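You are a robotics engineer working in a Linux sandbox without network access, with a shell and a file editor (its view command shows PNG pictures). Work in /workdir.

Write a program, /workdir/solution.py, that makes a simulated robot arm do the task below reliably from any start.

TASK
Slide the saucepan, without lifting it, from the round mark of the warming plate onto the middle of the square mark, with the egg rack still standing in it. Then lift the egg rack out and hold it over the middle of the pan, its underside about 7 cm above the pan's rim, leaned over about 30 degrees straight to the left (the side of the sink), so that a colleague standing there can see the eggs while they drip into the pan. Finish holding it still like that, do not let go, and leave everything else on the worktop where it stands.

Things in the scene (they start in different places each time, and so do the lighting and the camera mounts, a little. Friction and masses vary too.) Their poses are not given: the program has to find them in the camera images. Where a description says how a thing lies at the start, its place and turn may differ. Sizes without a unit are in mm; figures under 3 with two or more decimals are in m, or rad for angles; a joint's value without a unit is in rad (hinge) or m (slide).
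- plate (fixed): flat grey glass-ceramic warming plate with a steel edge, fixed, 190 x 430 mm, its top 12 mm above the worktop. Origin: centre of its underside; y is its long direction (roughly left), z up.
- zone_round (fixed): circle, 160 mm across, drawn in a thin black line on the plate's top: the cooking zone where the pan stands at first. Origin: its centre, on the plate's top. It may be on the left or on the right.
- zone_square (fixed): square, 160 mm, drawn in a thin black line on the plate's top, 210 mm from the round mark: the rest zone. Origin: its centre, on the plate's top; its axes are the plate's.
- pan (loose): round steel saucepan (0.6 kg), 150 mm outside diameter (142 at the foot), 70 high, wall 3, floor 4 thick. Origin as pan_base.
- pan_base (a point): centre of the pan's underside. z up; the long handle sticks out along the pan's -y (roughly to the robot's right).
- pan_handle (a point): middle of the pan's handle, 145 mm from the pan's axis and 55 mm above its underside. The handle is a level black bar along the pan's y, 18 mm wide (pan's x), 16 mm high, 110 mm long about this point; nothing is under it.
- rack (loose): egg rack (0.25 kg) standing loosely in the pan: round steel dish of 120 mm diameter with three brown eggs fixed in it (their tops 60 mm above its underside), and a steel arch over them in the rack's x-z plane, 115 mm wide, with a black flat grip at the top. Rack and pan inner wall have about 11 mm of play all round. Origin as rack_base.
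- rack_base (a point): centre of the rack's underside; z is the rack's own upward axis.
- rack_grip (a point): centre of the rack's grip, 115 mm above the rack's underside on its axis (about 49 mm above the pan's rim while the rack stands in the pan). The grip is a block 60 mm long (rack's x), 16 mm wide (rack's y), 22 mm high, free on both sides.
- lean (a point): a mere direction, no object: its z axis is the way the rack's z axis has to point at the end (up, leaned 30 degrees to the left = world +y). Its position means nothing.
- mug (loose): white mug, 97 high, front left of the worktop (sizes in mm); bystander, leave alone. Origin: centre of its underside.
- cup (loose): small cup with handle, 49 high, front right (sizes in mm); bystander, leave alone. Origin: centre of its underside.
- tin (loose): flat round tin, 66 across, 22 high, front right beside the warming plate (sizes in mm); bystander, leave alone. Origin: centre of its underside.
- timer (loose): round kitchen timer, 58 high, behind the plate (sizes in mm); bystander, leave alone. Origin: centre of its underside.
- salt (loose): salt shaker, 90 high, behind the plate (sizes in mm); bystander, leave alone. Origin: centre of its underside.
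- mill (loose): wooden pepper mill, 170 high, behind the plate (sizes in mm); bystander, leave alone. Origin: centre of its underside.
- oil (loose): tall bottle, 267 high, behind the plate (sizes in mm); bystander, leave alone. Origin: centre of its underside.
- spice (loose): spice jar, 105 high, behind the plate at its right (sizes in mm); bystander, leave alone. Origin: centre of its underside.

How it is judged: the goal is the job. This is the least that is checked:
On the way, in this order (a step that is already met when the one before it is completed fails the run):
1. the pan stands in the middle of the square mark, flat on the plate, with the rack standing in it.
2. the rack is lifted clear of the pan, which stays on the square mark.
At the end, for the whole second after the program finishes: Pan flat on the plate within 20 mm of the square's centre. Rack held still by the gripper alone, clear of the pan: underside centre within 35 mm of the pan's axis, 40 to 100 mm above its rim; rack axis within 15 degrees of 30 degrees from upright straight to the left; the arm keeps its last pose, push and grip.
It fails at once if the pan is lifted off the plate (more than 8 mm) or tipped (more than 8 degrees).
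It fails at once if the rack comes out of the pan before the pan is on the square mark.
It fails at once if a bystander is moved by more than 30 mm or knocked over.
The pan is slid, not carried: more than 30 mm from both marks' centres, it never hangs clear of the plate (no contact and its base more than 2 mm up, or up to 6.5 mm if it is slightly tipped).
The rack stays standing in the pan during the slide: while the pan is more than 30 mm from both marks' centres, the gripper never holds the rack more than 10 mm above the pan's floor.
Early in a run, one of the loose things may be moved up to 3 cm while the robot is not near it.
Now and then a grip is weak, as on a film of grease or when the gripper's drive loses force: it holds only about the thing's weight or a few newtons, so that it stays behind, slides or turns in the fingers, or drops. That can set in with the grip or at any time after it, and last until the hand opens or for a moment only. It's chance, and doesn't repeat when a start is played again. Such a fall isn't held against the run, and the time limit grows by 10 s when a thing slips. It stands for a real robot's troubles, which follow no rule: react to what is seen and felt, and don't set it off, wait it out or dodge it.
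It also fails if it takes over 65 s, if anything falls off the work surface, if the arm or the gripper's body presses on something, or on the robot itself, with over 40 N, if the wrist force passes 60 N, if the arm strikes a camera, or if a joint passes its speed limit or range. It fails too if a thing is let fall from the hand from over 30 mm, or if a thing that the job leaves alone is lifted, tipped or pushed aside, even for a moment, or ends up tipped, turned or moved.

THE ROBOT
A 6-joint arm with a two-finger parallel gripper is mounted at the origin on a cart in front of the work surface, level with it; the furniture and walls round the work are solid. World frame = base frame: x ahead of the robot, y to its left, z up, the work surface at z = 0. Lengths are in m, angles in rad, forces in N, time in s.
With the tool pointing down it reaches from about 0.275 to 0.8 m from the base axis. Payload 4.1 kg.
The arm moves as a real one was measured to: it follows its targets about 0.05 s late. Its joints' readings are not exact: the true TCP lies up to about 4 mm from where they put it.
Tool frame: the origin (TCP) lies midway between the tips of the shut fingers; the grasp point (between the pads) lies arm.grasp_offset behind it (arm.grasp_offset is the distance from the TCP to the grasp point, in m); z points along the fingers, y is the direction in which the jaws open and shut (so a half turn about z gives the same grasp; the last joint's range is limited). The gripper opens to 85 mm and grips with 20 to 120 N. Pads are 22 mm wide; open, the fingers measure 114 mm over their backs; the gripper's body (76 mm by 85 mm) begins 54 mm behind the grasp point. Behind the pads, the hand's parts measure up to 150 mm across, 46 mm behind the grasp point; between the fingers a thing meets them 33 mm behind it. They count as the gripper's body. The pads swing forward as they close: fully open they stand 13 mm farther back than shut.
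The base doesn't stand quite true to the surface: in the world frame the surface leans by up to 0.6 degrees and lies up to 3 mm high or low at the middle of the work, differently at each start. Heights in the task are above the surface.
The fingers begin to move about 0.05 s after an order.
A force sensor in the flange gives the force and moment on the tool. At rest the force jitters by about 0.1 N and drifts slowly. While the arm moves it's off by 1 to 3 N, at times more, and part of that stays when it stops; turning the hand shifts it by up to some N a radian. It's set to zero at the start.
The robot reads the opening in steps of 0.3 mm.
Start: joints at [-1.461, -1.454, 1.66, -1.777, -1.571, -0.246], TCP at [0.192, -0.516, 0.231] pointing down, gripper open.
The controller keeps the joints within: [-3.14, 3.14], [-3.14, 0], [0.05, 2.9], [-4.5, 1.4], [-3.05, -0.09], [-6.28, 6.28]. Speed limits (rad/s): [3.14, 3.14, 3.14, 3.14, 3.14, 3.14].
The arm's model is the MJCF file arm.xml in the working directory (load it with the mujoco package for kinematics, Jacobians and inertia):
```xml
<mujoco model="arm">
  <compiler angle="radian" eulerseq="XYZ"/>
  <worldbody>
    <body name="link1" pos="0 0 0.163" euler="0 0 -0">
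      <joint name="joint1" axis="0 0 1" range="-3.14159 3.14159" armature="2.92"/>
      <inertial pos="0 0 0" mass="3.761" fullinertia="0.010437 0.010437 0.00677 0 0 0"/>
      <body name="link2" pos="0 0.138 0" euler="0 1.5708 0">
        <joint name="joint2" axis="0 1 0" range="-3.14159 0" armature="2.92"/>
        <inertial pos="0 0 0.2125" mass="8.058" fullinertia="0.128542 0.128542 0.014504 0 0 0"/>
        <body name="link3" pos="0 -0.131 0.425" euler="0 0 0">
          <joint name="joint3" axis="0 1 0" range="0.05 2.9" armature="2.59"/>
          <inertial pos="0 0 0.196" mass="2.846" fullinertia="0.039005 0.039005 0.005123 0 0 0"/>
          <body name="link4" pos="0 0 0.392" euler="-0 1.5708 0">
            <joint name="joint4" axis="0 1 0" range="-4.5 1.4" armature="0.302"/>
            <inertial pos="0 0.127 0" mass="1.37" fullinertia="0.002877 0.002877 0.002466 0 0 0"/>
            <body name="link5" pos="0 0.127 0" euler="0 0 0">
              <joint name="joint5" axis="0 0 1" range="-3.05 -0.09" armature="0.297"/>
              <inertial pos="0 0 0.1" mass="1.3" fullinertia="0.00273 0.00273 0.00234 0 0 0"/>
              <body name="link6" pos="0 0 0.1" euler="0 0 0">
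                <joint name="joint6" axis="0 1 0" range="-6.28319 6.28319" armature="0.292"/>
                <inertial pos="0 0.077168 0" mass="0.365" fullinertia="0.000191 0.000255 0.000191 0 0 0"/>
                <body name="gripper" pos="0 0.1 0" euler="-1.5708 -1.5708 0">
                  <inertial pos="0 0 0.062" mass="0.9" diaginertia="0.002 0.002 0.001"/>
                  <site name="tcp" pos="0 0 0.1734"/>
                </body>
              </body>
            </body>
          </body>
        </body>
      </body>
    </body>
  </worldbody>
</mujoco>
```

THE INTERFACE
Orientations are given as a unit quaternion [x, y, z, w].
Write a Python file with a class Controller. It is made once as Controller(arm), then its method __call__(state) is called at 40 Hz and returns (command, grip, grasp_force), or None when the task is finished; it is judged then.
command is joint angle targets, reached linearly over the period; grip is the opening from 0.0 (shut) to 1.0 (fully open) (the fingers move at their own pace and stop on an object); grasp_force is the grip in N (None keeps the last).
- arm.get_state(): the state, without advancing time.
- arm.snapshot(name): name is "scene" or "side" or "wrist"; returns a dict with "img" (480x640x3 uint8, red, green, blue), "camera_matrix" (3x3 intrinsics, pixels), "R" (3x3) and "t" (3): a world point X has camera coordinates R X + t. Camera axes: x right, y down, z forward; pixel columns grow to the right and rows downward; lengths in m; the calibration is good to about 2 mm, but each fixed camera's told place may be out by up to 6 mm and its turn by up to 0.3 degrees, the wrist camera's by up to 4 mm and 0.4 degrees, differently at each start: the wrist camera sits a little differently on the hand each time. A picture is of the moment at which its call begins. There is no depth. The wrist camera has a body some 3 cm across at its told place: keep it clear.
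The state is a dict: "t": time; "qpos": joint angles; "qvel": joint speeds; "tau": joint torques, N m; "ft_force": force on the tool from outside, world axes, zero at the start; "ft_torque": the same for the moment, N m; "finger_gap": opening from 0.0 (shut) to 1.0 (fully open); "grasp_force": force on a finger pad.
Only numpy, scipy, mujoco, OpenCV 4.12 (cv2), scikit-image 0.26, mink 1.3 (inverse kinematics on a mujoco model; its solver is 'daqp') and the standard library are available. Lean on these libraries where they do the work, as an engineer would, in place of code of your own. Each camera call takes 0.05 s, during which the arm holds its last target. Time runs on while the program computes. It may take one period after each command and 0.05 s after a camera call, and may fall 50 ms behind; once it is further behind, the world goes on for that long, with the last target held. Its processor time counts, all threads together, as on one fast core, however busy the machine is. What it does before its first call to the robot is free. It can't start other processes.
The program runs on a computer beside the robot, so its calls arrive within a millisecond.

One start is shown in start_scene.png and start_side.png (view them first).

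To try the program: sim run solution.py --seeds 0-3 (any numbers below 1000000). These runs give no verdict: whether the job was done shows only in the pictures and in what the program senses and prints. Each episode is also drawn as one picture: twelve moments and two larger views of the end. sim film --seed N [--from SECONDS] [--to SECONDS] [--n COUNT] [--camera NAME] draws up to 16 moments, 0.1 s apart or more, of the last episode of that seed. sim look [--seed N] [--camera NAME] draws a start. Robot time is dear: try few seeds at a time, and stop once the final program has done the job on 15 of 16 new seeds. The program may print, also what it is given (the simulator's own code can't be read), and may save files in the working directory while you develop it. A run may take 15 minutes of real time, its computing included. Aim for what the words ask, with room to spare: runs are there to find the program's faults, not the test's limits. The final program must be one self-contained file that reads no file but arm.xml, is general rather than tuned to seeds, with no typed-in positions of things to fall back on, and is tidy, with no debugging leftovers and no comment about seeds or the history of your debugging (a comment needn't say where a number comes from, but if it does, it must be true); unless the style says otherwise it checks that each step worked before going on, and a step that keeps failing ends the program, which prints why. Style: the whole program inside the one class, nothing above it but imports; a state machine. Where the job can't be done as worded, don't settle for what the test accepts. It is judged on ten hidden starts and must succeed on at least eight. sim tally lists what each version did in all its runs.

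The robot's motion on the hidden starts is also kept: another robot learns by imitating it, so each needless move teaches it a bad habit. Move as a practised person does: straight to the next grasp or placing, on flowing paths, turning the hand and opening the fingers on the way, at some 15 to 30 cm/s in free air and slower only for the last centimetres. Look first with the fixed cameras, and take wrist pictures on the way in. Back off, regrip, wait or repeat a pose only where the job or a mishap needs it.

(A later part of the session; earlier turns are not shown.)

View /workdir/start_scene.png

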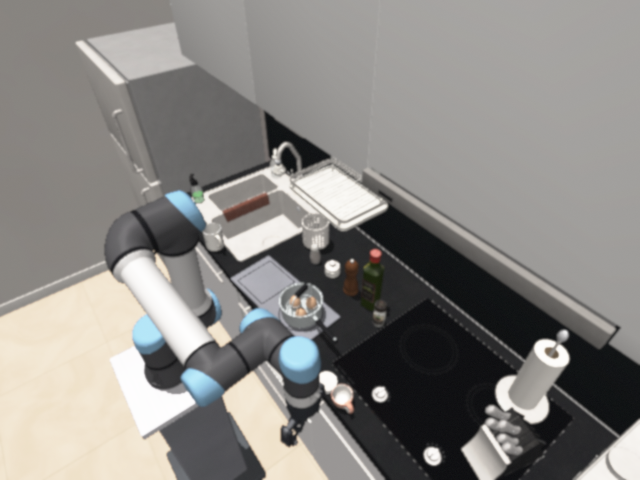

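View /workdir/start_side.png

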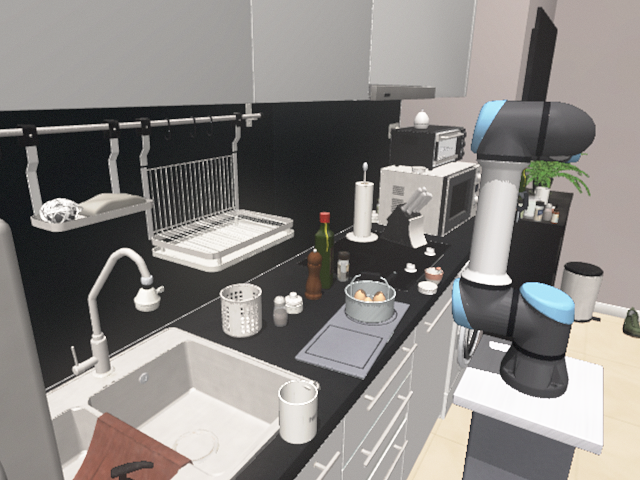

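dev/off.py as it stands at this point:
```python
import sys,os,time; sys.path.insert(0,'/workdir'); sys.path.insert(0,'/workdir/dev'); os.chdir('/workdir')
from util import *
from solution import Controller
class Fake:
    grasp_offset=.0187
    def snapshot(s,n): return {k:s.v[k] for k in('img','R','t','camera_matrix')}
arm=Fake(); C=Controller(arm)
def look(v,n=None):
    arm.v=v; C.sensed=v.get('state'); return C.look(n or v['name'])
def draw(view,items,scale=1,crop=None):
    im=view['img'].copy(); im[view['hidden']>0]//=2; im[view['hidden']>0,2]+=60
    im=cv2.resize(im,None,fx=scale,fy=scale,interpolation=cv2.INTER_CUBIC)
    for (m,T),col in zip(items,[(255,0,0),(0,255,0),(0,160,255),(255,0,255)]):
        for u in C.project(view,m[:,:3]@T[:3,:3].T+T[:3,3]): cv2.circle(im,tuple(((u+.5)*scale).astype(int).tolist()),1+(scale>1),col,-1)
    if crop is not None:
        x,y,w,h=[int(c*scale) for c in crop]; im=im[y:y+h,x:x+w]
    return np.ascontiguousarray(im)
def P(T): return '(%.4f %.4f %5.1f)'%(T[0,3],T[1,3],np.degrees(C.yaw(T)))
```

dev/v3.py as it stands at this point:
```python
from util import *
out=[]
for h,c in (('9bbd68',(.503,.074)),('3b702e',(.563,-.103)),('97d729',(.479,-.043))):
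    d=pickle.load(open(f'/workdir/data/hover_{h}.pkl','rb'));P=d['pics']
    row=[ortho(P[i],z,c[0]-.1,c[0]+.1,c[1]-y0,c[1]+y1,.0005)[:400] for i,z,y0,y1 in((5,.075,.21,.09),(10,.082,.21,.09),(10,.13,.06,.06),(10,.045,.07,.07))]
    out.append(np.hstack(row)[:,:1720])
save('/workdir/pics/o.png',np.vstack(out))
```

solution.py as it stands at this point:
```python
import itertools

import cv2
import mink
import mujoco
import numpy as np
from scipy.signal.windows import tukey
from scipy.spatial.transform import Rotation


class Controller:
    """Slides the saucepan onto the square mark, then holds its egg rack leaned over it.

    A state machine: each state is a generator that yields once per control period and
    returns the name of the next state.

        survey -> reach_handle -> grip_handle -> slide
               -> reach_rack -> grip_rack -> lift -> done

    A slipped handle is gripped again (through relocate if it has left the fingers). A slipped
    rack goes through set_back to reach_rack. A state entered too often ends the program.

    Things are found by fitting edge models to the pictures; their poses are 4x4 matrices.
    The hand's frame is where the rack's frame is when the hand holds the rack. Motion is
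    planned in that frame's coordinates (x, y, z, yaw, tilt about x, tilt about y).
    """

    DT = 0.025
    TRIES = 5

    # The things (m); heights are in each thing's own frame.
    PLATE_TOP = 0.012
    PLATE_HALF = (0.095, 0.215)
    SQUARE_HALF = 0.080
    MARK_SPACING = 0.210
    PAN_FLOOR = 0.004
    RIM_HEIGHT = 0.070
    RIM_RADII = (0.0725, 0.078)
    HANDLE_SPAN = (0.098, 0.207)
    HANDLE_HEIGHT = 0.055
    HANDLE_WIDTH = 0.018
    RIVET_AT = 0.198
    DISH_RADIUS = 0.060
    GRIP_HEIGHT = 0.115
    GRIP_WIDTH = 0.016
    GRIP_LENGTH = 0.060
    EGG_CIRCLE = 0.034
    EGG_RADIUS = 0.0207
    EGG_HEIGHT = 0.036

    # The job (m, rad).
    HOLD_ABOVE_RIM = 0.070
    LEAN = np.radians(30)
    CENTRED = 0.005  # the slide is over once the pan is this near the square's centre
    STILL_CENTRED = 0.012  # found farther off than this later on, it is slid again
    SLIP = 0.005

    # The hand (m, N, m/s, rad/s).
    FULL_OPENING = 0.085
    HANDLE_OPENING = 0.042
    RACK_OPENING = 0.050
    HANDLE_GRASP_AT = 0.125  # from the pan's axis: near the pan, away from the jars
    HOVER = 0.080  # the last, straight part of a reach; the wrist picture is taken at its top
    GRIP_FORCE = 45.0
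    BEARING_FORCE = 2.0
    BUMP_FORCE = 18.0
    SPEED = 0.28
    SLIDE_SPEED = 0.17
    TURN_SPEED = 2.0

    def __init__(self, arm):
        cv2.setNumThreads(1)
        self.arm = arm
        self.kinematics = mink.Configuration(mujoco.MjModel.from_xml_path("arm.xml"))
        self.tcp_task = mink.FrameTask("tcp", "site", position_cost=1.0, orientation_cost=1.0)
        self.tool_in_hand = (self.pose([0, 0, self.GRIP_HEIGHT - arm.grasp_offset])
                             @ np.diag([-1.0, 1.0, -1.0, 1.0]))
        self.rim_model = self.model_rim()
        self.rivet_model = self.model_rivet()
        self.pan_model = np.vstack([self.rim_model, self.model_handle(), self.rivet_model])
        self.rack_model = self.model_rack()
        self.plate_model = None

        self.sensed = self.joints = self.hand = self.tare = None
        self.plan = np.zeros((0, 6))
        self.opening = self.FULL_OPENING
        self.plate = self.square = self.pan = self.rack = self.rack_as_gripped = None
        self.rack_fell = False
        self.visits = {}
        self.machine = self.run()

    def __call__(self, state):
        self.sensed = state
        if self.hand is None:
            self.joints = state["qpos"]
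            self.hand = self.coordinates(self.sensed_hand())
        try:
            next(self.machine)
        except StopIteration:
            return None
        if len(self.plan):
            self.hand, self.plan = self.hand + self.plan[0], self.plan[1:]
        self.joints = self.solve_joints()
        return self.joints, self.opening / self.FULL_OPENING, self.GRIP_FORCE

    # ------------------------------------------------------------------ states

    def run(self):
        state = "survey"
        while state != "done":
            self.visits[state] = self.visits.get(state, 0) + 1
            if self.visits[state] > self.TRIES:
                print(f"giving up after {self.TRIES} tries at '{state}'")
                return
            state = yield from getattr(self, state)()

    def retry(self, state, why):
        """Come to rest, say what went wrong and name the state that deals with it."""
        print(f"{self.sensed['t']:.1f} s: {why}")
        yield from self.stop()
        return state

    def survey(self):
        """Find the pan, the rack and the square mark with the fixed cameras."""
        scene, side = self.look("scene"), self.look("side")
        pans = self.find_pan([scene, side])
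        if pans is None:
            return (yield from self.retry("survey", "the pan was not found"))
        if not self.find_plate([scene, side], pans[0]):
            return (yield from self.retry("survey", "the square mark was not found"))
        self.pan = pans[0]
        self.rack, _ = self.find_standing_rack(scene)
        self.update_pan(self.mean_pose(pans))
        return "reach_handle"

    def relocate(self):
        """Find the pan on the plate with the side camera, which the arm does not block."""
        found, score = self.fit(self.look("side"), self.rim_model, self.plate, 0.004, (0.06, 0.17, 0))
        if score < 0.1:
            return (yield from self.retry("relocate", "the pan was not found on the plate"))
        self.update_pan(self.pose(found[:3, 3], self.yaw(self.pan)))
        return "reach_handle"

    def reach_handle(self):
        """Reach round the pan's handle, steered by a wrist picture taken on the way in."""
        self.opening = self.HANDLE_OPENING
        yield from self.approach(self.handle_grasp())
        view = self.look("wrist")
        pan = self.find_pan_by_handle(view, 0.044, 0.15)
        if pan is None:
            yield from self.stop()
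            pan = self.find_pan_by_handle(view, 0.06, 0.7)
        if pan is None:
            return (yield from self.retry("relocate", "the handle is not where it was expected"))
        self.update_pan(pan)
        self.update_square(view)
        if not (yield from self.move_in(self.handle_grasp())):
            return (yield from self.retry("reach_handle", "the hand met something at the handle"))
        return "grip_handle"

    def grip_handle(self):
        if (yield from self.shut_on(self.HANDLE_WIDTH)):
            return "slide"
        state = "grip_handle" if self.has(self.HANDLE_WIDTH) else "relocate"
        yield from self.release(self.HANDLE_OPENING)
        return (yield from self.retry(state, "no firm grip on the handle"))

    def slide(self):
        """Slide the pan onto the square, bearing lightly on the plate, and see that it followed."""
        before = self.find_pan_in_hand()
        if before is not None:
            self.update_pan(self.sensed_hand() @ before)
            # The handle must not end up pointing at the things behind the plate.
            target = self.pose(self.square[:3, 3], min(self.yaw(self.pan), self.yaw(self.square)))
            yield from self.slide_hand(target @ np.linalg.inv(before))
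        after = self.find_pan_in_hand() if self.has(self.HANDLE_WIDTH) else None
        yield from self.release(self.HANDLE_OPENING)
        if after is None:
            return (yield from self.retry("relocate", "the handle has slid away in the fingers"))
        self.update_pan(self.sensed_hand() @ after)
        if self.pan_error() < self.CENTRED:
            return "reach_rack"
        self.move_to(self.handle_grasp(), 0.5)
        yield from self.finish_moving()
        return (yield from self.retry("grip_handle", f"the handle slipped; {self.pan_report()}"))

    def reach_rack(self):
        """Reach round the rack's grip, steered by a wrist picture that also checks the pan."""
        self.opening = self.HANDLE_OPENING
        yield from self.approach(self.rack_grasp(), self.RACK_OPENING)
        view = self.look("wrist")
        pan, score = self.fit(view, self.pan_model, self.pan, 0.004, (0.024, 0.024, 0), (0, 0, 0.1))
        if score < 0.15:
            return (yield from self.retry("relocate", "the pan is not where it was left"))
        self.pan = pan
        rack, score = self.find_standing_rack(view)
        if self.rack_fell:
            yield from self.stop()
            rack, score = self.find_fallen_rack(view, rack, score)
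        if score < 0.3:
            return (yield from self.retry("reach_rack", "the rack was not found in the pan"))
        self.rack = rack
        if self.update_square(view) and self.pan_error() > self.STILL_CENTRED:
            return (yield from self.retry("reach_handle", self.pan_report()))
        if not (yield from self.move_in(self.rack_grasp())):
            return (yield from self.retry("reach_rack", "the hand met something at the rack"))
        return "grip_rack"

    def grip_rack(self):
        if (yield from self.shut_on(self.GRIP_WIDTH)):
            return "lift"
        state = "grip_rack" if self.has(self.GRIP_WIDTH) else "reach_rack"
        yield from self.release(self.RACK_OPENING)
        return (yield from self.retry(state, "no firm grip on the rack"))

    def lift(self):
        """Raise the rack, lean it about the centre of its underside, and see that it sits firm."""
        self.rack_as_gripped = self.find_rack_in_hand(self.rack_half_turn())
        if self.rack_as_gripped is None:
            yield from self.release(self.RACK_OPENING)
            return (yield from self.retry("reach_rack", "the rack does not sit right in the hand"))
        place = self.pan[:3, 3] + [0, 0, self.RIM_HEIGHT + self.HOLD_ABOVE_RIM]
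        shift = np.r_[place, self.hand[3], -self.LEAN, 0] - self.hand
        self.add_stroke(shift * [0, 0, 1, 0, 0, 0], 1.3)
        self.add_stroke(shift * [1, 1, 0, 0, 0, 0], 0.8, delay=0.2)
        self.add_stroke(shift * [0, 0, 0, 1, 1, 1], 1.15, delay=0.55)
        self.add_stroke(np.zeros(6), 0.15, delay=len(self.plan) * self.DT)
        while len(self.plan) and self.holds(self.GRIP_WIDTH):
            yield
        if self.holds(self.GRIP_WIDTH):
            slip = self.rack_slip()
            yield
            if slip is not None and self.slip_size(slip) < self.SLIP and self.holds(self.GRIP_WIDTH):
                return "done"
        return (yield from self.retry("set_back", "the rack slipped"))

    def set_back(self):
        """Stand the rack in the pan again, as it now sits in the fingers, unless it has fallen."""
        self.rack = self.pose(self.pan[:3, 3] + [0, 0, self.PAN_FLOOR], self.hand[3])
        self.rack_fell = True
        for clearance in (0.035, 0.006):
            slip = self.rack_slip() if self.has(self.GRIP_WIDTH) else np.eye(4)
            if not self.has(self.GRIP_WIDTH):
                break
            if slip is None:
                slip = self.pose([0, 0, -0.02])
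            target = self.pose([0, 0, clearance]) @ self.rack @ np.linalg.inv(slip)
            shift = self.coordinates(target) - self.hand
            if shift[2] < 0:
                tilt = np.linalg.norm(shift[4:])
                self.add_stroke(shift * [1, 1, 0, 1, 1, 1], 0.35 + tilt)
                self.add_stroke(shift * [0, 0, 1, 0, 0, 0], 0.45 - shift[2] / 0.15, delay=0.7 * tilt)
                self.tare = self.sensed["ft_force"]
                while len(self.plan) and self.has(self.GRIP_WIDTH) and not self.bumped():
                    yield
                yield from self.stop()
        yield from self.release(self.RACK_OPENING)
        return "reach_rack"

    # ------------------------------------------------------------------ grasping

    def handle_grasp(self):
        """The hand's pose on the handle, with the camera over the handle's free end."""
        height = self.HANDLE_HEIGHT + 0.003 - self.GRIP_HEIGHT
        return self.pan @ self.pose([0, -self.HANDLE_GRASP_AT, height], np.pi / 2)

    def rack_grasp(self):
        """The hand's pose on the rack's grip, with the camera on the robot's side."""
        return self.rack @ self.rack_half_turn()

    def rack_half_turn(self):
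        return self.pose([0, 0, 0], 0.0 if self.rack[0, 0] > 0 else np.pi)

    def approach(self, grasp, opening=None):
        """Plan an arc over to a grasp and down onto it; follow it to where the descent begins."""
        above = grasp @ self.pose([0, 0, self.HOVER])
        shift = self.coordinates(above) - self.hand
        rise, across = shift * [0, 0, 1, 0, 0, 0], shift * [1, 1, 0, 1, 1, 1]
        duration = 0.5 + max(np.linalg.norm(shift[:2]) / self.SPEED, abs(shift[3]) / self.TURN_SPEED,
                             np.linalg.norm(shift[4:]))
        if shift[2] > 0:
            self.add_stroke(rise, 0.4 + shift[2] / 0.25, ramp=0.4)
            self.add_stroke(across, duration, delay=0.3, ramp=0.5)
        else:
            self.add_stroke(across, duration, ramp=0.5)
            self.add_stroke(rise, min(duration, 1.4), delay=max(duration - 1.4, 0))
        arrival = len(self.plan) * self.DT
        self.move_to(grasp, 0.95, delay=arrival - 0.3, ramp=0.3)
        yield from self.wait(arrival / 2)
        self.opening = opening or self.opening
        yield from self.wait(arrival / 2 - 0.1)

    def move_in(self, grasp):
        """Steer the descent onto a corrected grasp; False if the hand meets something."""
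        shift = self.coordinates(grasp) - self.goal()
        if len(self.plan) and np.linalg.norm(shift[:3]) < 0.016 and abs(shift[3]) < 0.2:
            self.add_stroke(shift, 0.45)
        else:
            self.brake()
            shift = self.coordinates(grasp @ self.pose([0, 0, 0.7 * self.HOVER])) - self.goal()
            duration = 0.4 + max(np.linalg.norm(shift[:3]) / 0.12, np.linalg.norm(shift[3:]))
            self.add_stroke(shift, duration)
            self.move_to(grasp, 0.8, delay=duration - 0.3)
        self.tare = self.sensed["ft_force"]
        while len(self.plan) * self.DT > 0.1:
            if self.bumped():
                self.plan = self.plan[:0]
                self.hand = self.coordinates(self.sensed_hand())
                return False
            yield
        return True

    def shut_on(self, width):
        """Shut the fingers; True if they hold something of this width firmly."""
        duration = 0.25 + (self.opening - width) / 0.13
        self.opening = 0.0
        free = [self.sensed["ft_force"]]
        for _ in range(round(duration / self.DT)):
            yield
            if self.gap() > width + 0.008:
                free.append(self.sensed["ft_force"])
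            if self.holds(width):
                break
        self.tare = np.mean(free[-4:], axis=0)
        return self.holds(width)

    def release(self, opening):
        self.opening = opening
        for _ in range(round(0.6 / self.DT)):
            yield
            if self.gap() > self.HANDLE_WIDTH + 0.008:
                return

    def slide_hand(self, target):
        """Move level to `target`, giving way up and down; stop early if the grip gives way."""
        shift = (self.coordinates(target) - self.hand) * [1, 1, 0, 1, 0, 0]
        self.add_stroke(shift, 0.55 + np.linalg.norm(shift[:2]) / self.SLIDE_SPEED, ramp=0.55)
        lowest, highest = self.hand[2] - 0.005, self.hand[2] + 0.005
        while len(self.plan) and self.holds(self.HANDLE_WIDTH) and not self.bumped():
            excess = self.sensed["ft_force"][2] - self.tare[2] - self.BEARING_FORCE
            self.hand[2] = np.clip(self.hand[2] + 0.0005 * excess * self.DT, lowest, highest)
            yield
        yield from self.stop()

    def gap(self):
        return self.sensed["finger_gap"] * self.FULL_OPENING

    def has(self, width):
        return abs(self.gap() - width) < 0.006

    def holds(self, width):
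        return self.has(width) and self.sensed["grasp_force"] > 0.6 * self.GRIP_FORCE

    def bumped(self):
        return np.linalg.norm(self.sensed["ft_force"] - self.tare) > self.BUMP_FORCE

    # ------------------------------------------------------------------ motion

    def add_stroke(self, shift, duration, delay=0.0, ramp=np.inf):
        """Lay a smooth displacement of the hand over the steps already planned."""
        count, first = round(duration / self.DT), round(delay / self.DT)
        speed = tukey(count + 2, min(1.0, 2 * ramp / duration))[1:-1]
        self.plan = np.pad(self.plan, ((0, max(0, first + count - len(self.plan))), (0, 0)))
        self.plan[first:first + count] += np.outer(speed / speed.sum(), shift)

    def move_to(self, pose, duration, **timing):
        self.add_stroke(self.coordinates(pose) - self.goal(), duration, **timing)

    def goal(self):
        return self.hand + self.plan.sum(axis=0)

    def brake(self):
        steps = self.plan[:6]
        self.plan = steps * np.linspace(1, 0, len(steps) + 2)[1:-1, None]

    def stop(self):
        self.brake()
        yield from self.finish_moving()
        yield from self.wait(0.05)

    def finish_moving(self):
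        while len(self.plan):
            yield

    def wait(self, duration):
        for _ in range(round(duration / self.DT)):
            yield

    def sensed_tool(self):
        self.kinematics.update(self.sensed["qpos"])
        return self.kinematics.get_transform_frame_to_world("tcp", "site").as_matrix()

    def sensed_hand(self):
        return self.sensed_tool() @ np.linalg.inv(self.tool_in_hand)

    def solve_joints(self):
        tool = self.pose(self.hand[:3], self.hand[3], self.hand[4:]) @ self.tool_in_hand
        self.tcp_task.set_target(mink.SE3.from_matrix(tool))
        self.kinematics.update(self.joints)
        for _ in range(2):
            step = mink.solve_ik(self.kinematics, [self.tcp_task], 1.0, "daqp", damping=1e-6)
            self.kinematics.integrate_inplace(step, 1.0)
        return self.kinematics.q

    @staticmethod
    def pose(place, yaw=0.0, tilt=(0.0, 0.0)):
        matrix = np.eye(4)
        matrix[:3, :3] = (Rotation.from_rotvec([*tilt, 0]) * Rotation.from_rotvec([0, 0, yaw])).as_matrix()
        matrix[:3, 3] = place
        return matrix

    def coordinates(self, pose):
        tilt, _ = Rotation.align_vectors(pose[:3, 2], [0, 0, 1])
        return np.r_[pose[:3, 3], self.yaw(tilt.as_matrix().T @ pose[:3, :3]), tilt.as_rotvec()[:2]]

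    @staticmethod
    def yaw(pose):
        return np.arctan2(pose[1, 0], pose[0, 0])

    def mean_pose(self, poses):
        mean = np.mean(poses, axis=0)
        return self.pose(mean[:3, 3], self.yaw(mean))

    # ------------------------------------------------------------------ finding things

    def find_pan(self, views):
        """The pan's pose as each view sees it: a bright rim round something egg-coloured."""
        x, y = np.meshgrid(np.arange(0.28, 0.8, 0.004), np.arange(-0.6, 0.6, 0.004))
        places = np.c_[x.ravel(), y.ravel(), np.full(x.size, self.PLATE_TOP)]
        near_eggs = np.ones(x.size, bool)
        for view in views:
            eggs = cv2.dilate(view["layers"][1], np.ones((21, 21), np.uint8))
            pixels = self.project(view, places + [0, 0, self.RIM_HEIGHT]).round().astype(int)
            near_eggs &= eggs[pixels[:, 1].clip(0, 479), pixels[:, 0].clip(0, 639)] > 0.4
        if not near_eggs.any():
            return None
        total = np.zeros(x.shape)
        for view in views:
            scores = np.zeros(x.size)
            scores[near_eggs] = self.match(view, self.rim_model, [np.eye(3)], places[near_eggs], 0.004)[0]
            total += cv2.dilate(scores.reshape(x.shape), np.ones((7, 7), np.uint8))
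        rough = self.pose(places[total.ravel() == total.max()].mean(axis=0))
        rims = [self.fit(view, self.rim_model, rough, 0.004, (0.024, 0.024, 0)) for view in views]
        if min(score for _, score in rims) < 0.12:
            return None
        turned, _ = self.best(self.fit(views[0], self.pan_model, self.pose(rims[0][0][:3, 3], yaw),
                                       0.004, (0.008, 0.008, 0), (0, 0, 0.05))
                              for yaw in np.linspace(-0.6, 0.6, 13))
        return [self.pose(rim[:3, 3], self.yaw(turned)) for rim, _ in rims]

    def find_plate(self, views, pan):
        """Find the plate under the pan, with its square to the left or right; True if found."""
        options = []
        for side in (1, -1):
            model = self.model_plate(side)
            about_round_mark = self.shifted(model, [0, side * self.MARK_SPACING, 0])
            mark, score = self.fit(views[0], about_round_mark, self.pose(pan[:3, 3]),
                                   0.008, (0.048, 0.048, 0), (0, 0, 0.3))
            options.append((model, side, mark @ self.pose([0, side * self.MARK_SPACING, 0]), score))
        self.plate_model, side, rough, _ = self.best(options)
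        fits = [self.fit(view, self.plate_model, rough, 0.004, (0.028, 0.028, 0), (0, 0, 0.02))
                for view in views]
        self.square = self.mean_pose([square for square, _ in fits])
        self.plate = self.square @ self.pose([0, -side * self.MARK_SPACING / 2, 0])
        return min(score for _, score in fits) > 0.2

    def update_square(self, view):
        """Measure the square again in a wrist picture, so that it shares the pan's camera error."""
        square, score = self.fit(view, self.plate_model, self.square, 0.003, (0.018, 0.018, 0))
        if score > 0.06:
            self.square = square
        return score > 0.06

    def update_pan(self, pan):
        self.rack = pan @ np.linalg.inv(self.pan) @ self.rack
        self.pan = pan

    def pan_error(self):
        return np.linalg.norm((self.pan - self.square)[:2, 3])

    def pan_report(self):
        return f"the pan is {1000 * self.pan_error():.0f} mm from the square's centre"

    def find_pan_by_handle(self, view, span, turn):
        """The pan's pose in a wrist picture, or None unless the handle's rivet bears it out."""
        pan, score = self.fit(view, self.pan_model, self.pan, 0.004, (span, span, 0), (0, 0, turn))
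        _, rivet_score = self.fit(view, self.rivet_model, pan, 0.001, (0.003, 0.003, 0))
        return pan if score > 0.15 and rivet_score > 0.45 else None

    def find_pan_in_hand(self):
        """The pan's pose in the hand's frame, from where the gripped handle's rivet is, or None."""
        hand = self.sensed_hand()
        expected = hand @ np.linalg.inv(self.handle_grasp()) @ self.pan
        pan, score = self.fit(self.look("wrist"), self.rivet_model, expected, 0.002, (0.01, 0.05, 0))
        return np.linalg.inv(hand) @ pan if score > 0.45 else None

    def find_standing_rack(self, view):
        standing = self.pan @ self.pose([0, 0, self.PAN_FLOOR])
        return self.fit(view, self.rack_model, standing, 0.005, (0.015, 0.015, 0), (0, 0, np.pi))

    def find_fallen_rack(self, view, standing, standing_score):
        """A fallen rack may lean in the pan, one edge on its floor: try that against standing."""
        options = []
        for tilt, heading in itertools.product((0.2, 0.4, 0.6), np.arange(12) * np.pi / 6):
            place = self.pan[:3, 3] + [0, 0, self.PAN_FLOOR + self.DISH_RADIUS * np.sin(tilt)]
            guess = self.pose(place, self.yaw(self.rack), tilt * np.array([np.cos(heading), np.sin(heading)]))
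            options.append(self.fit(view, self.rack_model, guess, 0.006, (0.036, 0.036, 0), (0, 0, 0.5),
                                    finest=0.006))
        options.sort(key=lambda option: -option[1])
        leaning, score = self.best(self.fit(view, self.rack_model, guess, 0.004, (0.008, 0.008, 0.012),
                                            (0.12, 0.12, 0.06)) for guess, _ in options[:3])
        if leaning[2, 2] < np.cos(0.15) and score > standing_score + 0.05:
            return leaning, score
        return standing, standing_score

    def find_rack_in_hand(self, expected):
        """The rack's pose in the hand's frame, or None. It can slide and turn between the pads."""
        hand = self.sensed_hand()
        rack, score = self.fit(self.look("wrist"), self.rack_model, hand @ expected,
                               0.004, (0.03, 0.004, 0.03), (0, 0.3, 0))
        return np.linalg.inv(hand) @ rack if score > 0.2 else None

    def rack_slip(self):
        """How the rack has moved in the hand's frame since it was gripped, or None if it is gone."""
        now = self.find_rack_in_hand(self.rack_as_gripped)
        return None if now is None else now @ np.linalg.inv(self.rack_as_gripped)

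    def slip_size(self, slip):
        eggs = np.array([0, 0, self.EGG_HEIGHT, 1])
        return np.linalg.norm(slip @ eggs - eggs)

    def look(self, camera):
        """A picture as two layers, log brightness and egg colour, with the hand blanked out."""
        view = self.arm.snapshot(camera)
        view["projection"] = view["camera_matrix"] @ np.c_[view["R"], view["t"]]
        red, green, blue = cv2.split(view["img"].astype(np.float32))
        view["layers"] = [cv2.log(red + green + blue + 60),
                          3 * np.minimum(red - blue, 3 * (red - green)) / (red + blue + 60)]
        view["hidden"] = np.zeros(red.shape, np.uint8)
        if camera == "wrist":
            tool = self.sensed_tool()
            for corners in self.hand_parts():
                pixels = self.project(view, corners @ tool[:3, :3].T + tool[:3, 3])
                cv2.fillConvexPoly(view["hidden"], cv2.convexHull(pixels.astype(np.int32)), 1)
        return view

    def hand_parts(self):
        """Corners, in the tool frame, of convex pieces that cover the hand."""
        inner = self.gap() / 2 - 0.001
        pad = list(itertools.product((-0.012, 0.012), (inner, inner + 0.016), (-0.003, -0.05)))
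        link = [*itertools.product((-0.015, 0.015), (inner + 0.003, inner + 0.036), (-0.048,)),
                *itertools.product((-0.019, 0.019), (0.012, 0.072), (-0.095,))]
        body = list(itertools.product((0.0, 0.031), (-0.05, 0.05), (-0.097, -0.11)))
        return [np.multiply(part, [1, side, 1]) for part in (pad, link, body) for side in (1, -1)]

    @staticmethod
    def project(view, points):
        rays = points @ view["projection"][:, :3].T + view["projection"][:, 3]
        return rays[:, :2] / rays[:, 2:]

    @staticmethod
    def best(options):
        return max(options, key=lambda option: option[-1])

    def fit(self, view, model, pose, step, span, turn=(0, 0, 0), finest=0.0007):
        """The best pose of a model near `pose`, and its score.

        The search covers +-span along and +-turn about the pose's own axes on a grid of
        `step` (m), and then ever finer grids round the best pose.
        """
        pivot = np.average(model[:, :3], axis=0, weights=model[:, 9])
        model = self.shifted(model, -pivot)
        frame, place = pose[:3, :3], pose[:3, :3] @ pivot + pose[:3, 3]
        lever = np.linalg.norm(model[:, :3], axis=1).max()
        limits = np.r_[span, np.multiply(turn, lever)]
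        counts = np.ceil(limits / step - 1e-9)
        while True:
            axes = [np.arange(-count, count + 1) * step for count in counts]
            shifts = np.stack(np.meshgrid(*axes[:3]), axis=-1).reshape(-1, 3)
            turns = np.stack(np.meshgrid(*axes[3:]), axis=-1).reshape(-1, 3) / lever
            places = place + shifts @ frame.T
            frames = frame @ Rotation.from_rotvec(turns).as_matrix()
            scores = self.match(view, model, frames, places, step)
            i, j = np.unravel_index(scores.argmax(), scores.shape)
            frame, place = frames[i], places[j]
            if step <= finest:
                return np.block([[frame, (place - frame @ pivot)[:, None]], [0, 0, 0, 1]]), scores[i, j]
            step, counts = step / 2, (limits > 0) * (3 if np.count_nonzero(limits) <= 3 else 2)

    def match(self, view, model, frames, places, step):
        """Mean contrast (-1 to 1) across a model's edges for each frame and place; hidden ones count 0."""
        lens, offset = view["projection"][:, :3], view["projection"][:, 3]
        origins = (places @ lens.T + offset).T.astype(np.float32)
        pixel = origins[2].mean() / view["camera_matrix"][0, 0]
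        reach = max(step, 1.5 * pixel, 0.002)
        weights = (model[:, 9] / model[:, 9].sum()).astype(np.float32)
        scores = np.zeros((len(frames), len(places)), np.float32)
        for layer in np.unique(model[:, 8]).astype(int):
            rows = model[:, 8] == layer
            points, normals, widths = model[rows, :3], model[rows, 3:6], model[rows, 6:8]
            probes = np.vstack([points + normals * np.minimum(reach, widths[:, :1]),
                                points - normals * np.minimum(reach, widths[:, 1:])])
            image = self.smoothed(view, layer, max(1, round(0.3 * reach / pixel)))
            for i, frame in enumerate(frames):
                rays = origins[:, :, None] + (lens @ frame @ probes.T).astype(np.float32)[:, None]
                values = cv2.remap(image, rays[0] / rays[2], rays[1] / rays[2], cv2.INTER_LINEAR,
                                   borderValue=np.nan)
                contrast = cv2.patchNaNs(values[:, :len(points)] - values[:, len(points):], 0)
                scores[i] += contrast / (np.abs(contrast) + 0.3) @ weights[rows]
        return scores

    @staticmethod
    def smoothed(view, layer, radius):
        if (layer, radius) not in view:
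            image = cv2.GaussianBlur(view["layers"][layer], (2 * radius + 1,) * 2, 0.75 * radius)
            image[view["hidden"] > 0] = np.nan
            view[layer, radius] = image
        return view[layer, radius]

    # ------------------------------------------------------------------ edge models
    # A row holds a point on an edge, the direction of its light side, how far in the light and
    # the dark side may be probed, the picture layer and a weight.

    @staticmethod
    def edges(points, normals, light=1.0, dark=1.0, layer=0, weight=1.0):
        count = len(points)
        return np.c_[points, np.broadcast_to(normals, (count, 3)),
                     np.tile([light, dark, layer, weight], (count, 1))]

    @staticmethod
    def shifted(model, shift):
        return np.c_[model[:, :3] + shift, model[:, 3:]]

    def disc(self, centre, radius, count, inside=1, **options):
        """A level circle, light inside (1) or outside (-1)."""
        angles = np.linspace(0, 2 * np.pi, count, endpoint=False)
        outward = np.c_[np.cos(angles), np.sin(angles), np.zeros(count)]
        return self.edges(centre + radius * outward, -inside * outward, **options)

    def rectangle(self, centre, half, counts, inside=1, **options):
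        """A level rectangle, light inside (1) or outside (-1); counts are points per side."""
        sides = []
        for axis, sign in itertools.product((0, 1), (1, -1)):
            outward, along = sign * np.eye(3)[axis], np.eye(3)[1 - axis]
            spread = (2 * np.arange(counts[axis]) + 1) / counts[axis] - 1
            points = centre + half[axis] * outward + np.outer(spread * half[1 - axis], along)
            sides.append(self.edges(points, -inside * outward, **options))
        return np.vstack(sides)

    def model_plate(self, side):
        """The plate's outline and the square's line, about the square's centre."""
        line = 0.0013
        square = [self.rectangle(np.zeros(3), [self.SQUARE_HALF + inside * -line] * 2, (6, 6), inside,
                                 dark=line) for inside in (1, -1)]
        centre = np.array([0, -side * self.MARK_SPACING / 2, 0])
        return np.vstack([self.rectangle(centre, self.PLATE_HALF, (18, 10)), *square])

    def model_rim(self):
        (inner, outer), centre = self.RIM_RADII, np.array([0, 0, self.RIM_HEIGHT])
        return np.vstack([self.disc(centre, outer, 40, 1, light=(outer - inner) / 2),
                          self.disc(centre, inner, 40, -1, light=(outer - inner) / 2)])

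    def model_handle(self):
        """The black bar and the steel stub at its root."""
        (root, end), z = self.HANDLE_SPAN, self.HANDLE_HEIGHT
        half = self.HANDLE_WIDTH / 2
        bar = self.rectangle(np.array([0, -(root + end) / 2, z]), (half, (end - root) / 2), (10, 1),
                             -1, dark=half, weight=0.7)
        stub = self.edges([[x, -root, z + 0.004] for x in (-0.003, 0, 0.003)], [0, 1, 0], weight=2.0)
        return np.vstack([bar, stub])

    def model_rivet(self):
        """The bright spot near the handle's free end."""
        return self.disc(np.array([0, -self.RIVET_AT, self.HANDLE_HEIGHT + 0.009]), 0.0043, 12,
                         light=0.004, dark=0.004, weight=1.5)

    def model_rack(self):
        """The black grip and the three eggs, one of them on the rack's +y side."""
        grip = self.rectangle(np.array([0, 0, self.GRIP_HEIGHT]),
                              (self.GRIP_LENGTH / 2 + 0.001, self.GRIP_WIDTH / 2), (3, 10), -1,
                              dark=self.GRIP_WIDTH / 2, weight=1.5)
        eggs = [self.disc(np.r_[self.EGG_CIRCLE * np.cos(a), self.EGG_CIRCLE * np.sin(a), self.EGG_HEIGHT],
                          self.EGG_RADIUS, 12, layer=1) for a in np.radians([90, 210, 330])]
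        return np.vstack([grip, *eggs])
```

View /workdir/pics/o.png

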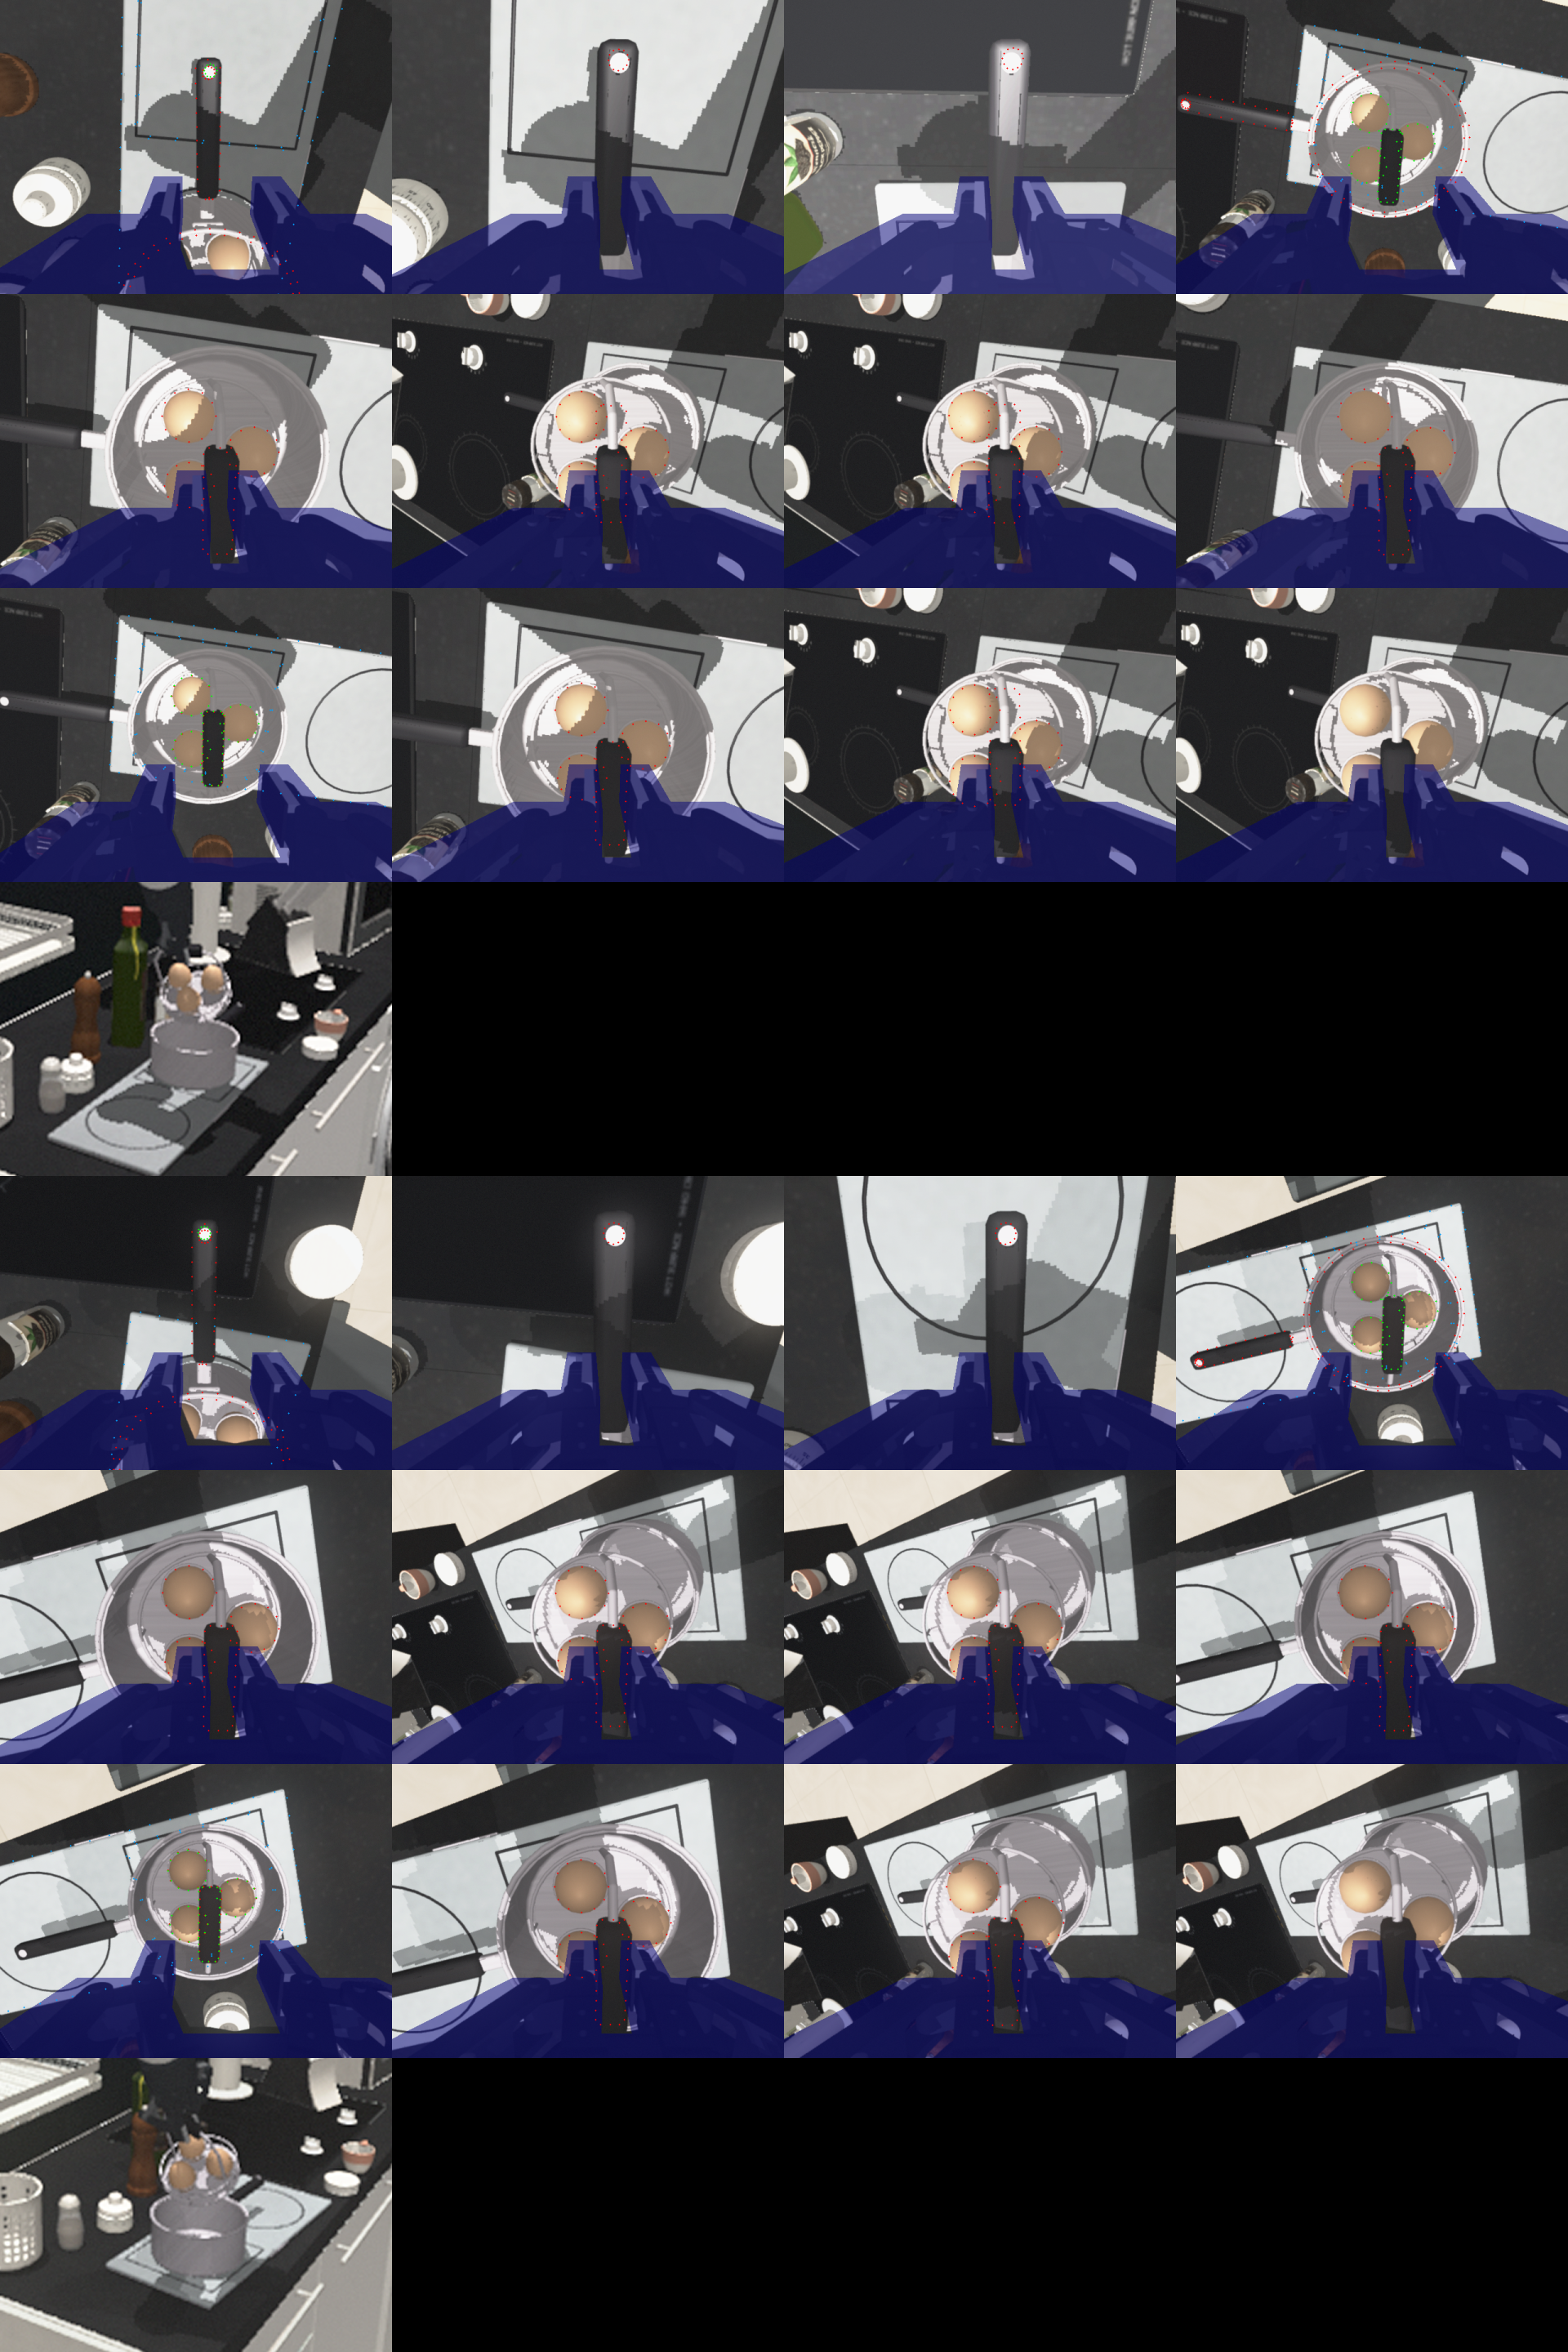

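```bash
cd /workdir; python - <<'E'
s=open('solution.py').read()
a=s.index("    def model_rack")
s=s[:a]+'''    def model_rack(self, view, pose):
        """The three eggs, one of them on the rack's +y side, and the black grip's outline.

        Seen from above, a face of the grip that is turned to the camera shows its lower edge as
        the outline, any other face its upper edge.
        """
        eye = (np.linalg.inv(pose) @ np.r_[-view["R"].T @ view["t"], 1])[:3]
        half = np.divide(self.GRIP_SIZE, 2)
        grip = self.rectangle(np.array([0, 0, self.GRIP_HEIGHT]), half, (5, 12), -1,
                              dark=half[1], weight=1.5)
        faces_eye = np.einsum("ij,ij->i", eye - grip[:, :3], grip[:, 3:6]) > 0
        grip[:, 2] += np.where(faces_eye, -1, 1) * (half[2] - self.GRIP_ROUNDING)
        eggs = [self.disc(np.r_[self.EGG_CIRCLE * np.cos(a), self.EGG_CIRCLE * np.sin(a), self.EGG_HEIGHT],
                          self.EGG_RADIUS, 16, layer=1) for a in np.radians([90, 210, 330])]
        return np.vstack([grip, *eggs])
'''
s=s.replace("    GRIP_LENGTH = 0.060\n","    GRIP_SIZE = (0.060, GRIP_WIDTH, 0.022)\n    GRIP_ROUNDING = 0.004\n")
s=s.replace("        self.rack_model = self.model_rack()\n","")
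open('solution.py','w').write(s)
E
cat > dev/t7.py <<'E'
from off import *
from scipy.spatial.transform import Rotation as Rot
ims=[]
for f in sorted(glob.glob('data/run_*.pkl')):
    d=pickle.load(open(f,'rb')); print(f)
    for p in d['pics']:
        if p['name']=='wrist' and p['st'] in('lift','set_back','hold'):
            v=look(p); H=C.sensed_hand(); m=C.model_rack(v,H)
            r,s=C.fit(v,m,H,.004,(.03,.004,.03),(0,.3,0)); D=np.linalg.inv(H)@r
            print('  ',p['st'],'%.3f'%s,'grip',1e3*((D@[0,0,.115,1])[:3]-[0,0,.115]).round(4),'egg',1e3*((D@[0,0,.036,1])[:3]-[0,0,.036]).round(4),Rot.from_matrix(D[:3,:3]).as_rotvec(degrees=True).round(1))
            if len(ims)<40: ims.append(draw(v,[(m,r)],2,(240,130,240,240)))
save('pics/o.png',np.vstack([np.hstack(ims[i:i+4]) for i in (0,4,8)]))
E
OMP_NUM_THREADS=1 python dev/t7.py
```

View /workdir/pics/o.png

```text
data/run_2e901c.pkl
   lift 0.317 grip [-24.8   1.  -10.2] egg [ 0.3  1.  -6.1] [  0.  -18.5   0. ]
   lift 0.333 grip [-28.2   0.5 -12. ] egg [ 0.2  0.5 -6.7] [  0. -21.  -0.]
data/run_3b702e.pkl
   lift 0.351 grip [ 0.4 -4.  -1. ] egg [-1.4 -4.  -1. ] [-0.   1.3 -0. ]
   lift 0.332 grip [ 1.6 -4.  -4.5] egg [-0.7 -4.  -4.5] [ 0.   1.7 -0. ]
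data/run_97d729.pkl
   hold 0.309 grip [ 4.   1.5 -6.9] egg [ 0.5  1.5 -6.9] [ 0.   2.5 -0. ]
data/run_9bbd68.pkl
   hold 0.292 grip [-26.5  -2.5  -4.6] egg [-4.2 -2.5 -1.4] [  0.  -16.4  -0. ]
data/run_a5c546.pkl
   lift 0.318 grip [ 2.2 -0.5 -6. ] egg [-0.1 -0.5 -6. ] [-0.   1.7 -0. ]
   lift 0.319 grip [-24.9  -0.  -10.6] egg [ 0.7 -0.  -6.3] [  0.  -18.9  -0. ]
   set_back 0.321 grip [-24.9   0.  -10.6] egg [ 0.7  0.  -6.3] [ -0.  -18.9  -0. ]
   set_back 0.309 grip [ 2.9 -0.  -7. ] egg [ 1.1 -0.  -7. ] [ 0.   1.3 -0. ]
   lift 0.338 grip [ 0.8 -0.5 -2. ] egg [-0.9 -0.5 -2. ] [-0.   1.3  0. ]
   lift 0.332 grip [ 1.9 -0.  -2.5] egg [-1.  -0.  -2.5] [ 0.   2.1 -0. ]
data/run_d362bb.pkl
   lift 0.311 grip [ 1.6 -1.  -1. ] egg [-1.3 -1.  -1. ] [ 0.   2.1 -0. ]
   lift 0.304 grip [ 0.1 -0.  -0.5] egg [-1.7 -0.  -0.5] [-0.   1.3 -0. ]
   set_back 0.301 grip [0. 0. 0.] egg [-1.1  0.   0. ] [ 0.   0.8 -0. ]
   set_back 0.310 grip [ 2.  -1.   0.4] egg [-2.1 -1.   0.6] [-0.   2.9  0. ]
   lift 0.310 grip [ 2.9 -0.5 -2.1] egg [-1.2 -0.5 -2. ] [-0.   2.9 -0. ]
   lift 0.297 grip [0. 0. 0.] egg [-1.1  0.   0. ] [-0.   0.8 -0. ]
data/run_e9dd5e.pkl
   lift 0.326 grip [ 2.2  0.5 -3.5] egg [-0.1  0.5 -3.5] [ 0.   1.7 -0. ]
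   lift 0.305 grip [ 1.1  0.  -0. ] egg [-1.2 -0.   0. ] [-0.   1.7  0. ]
```

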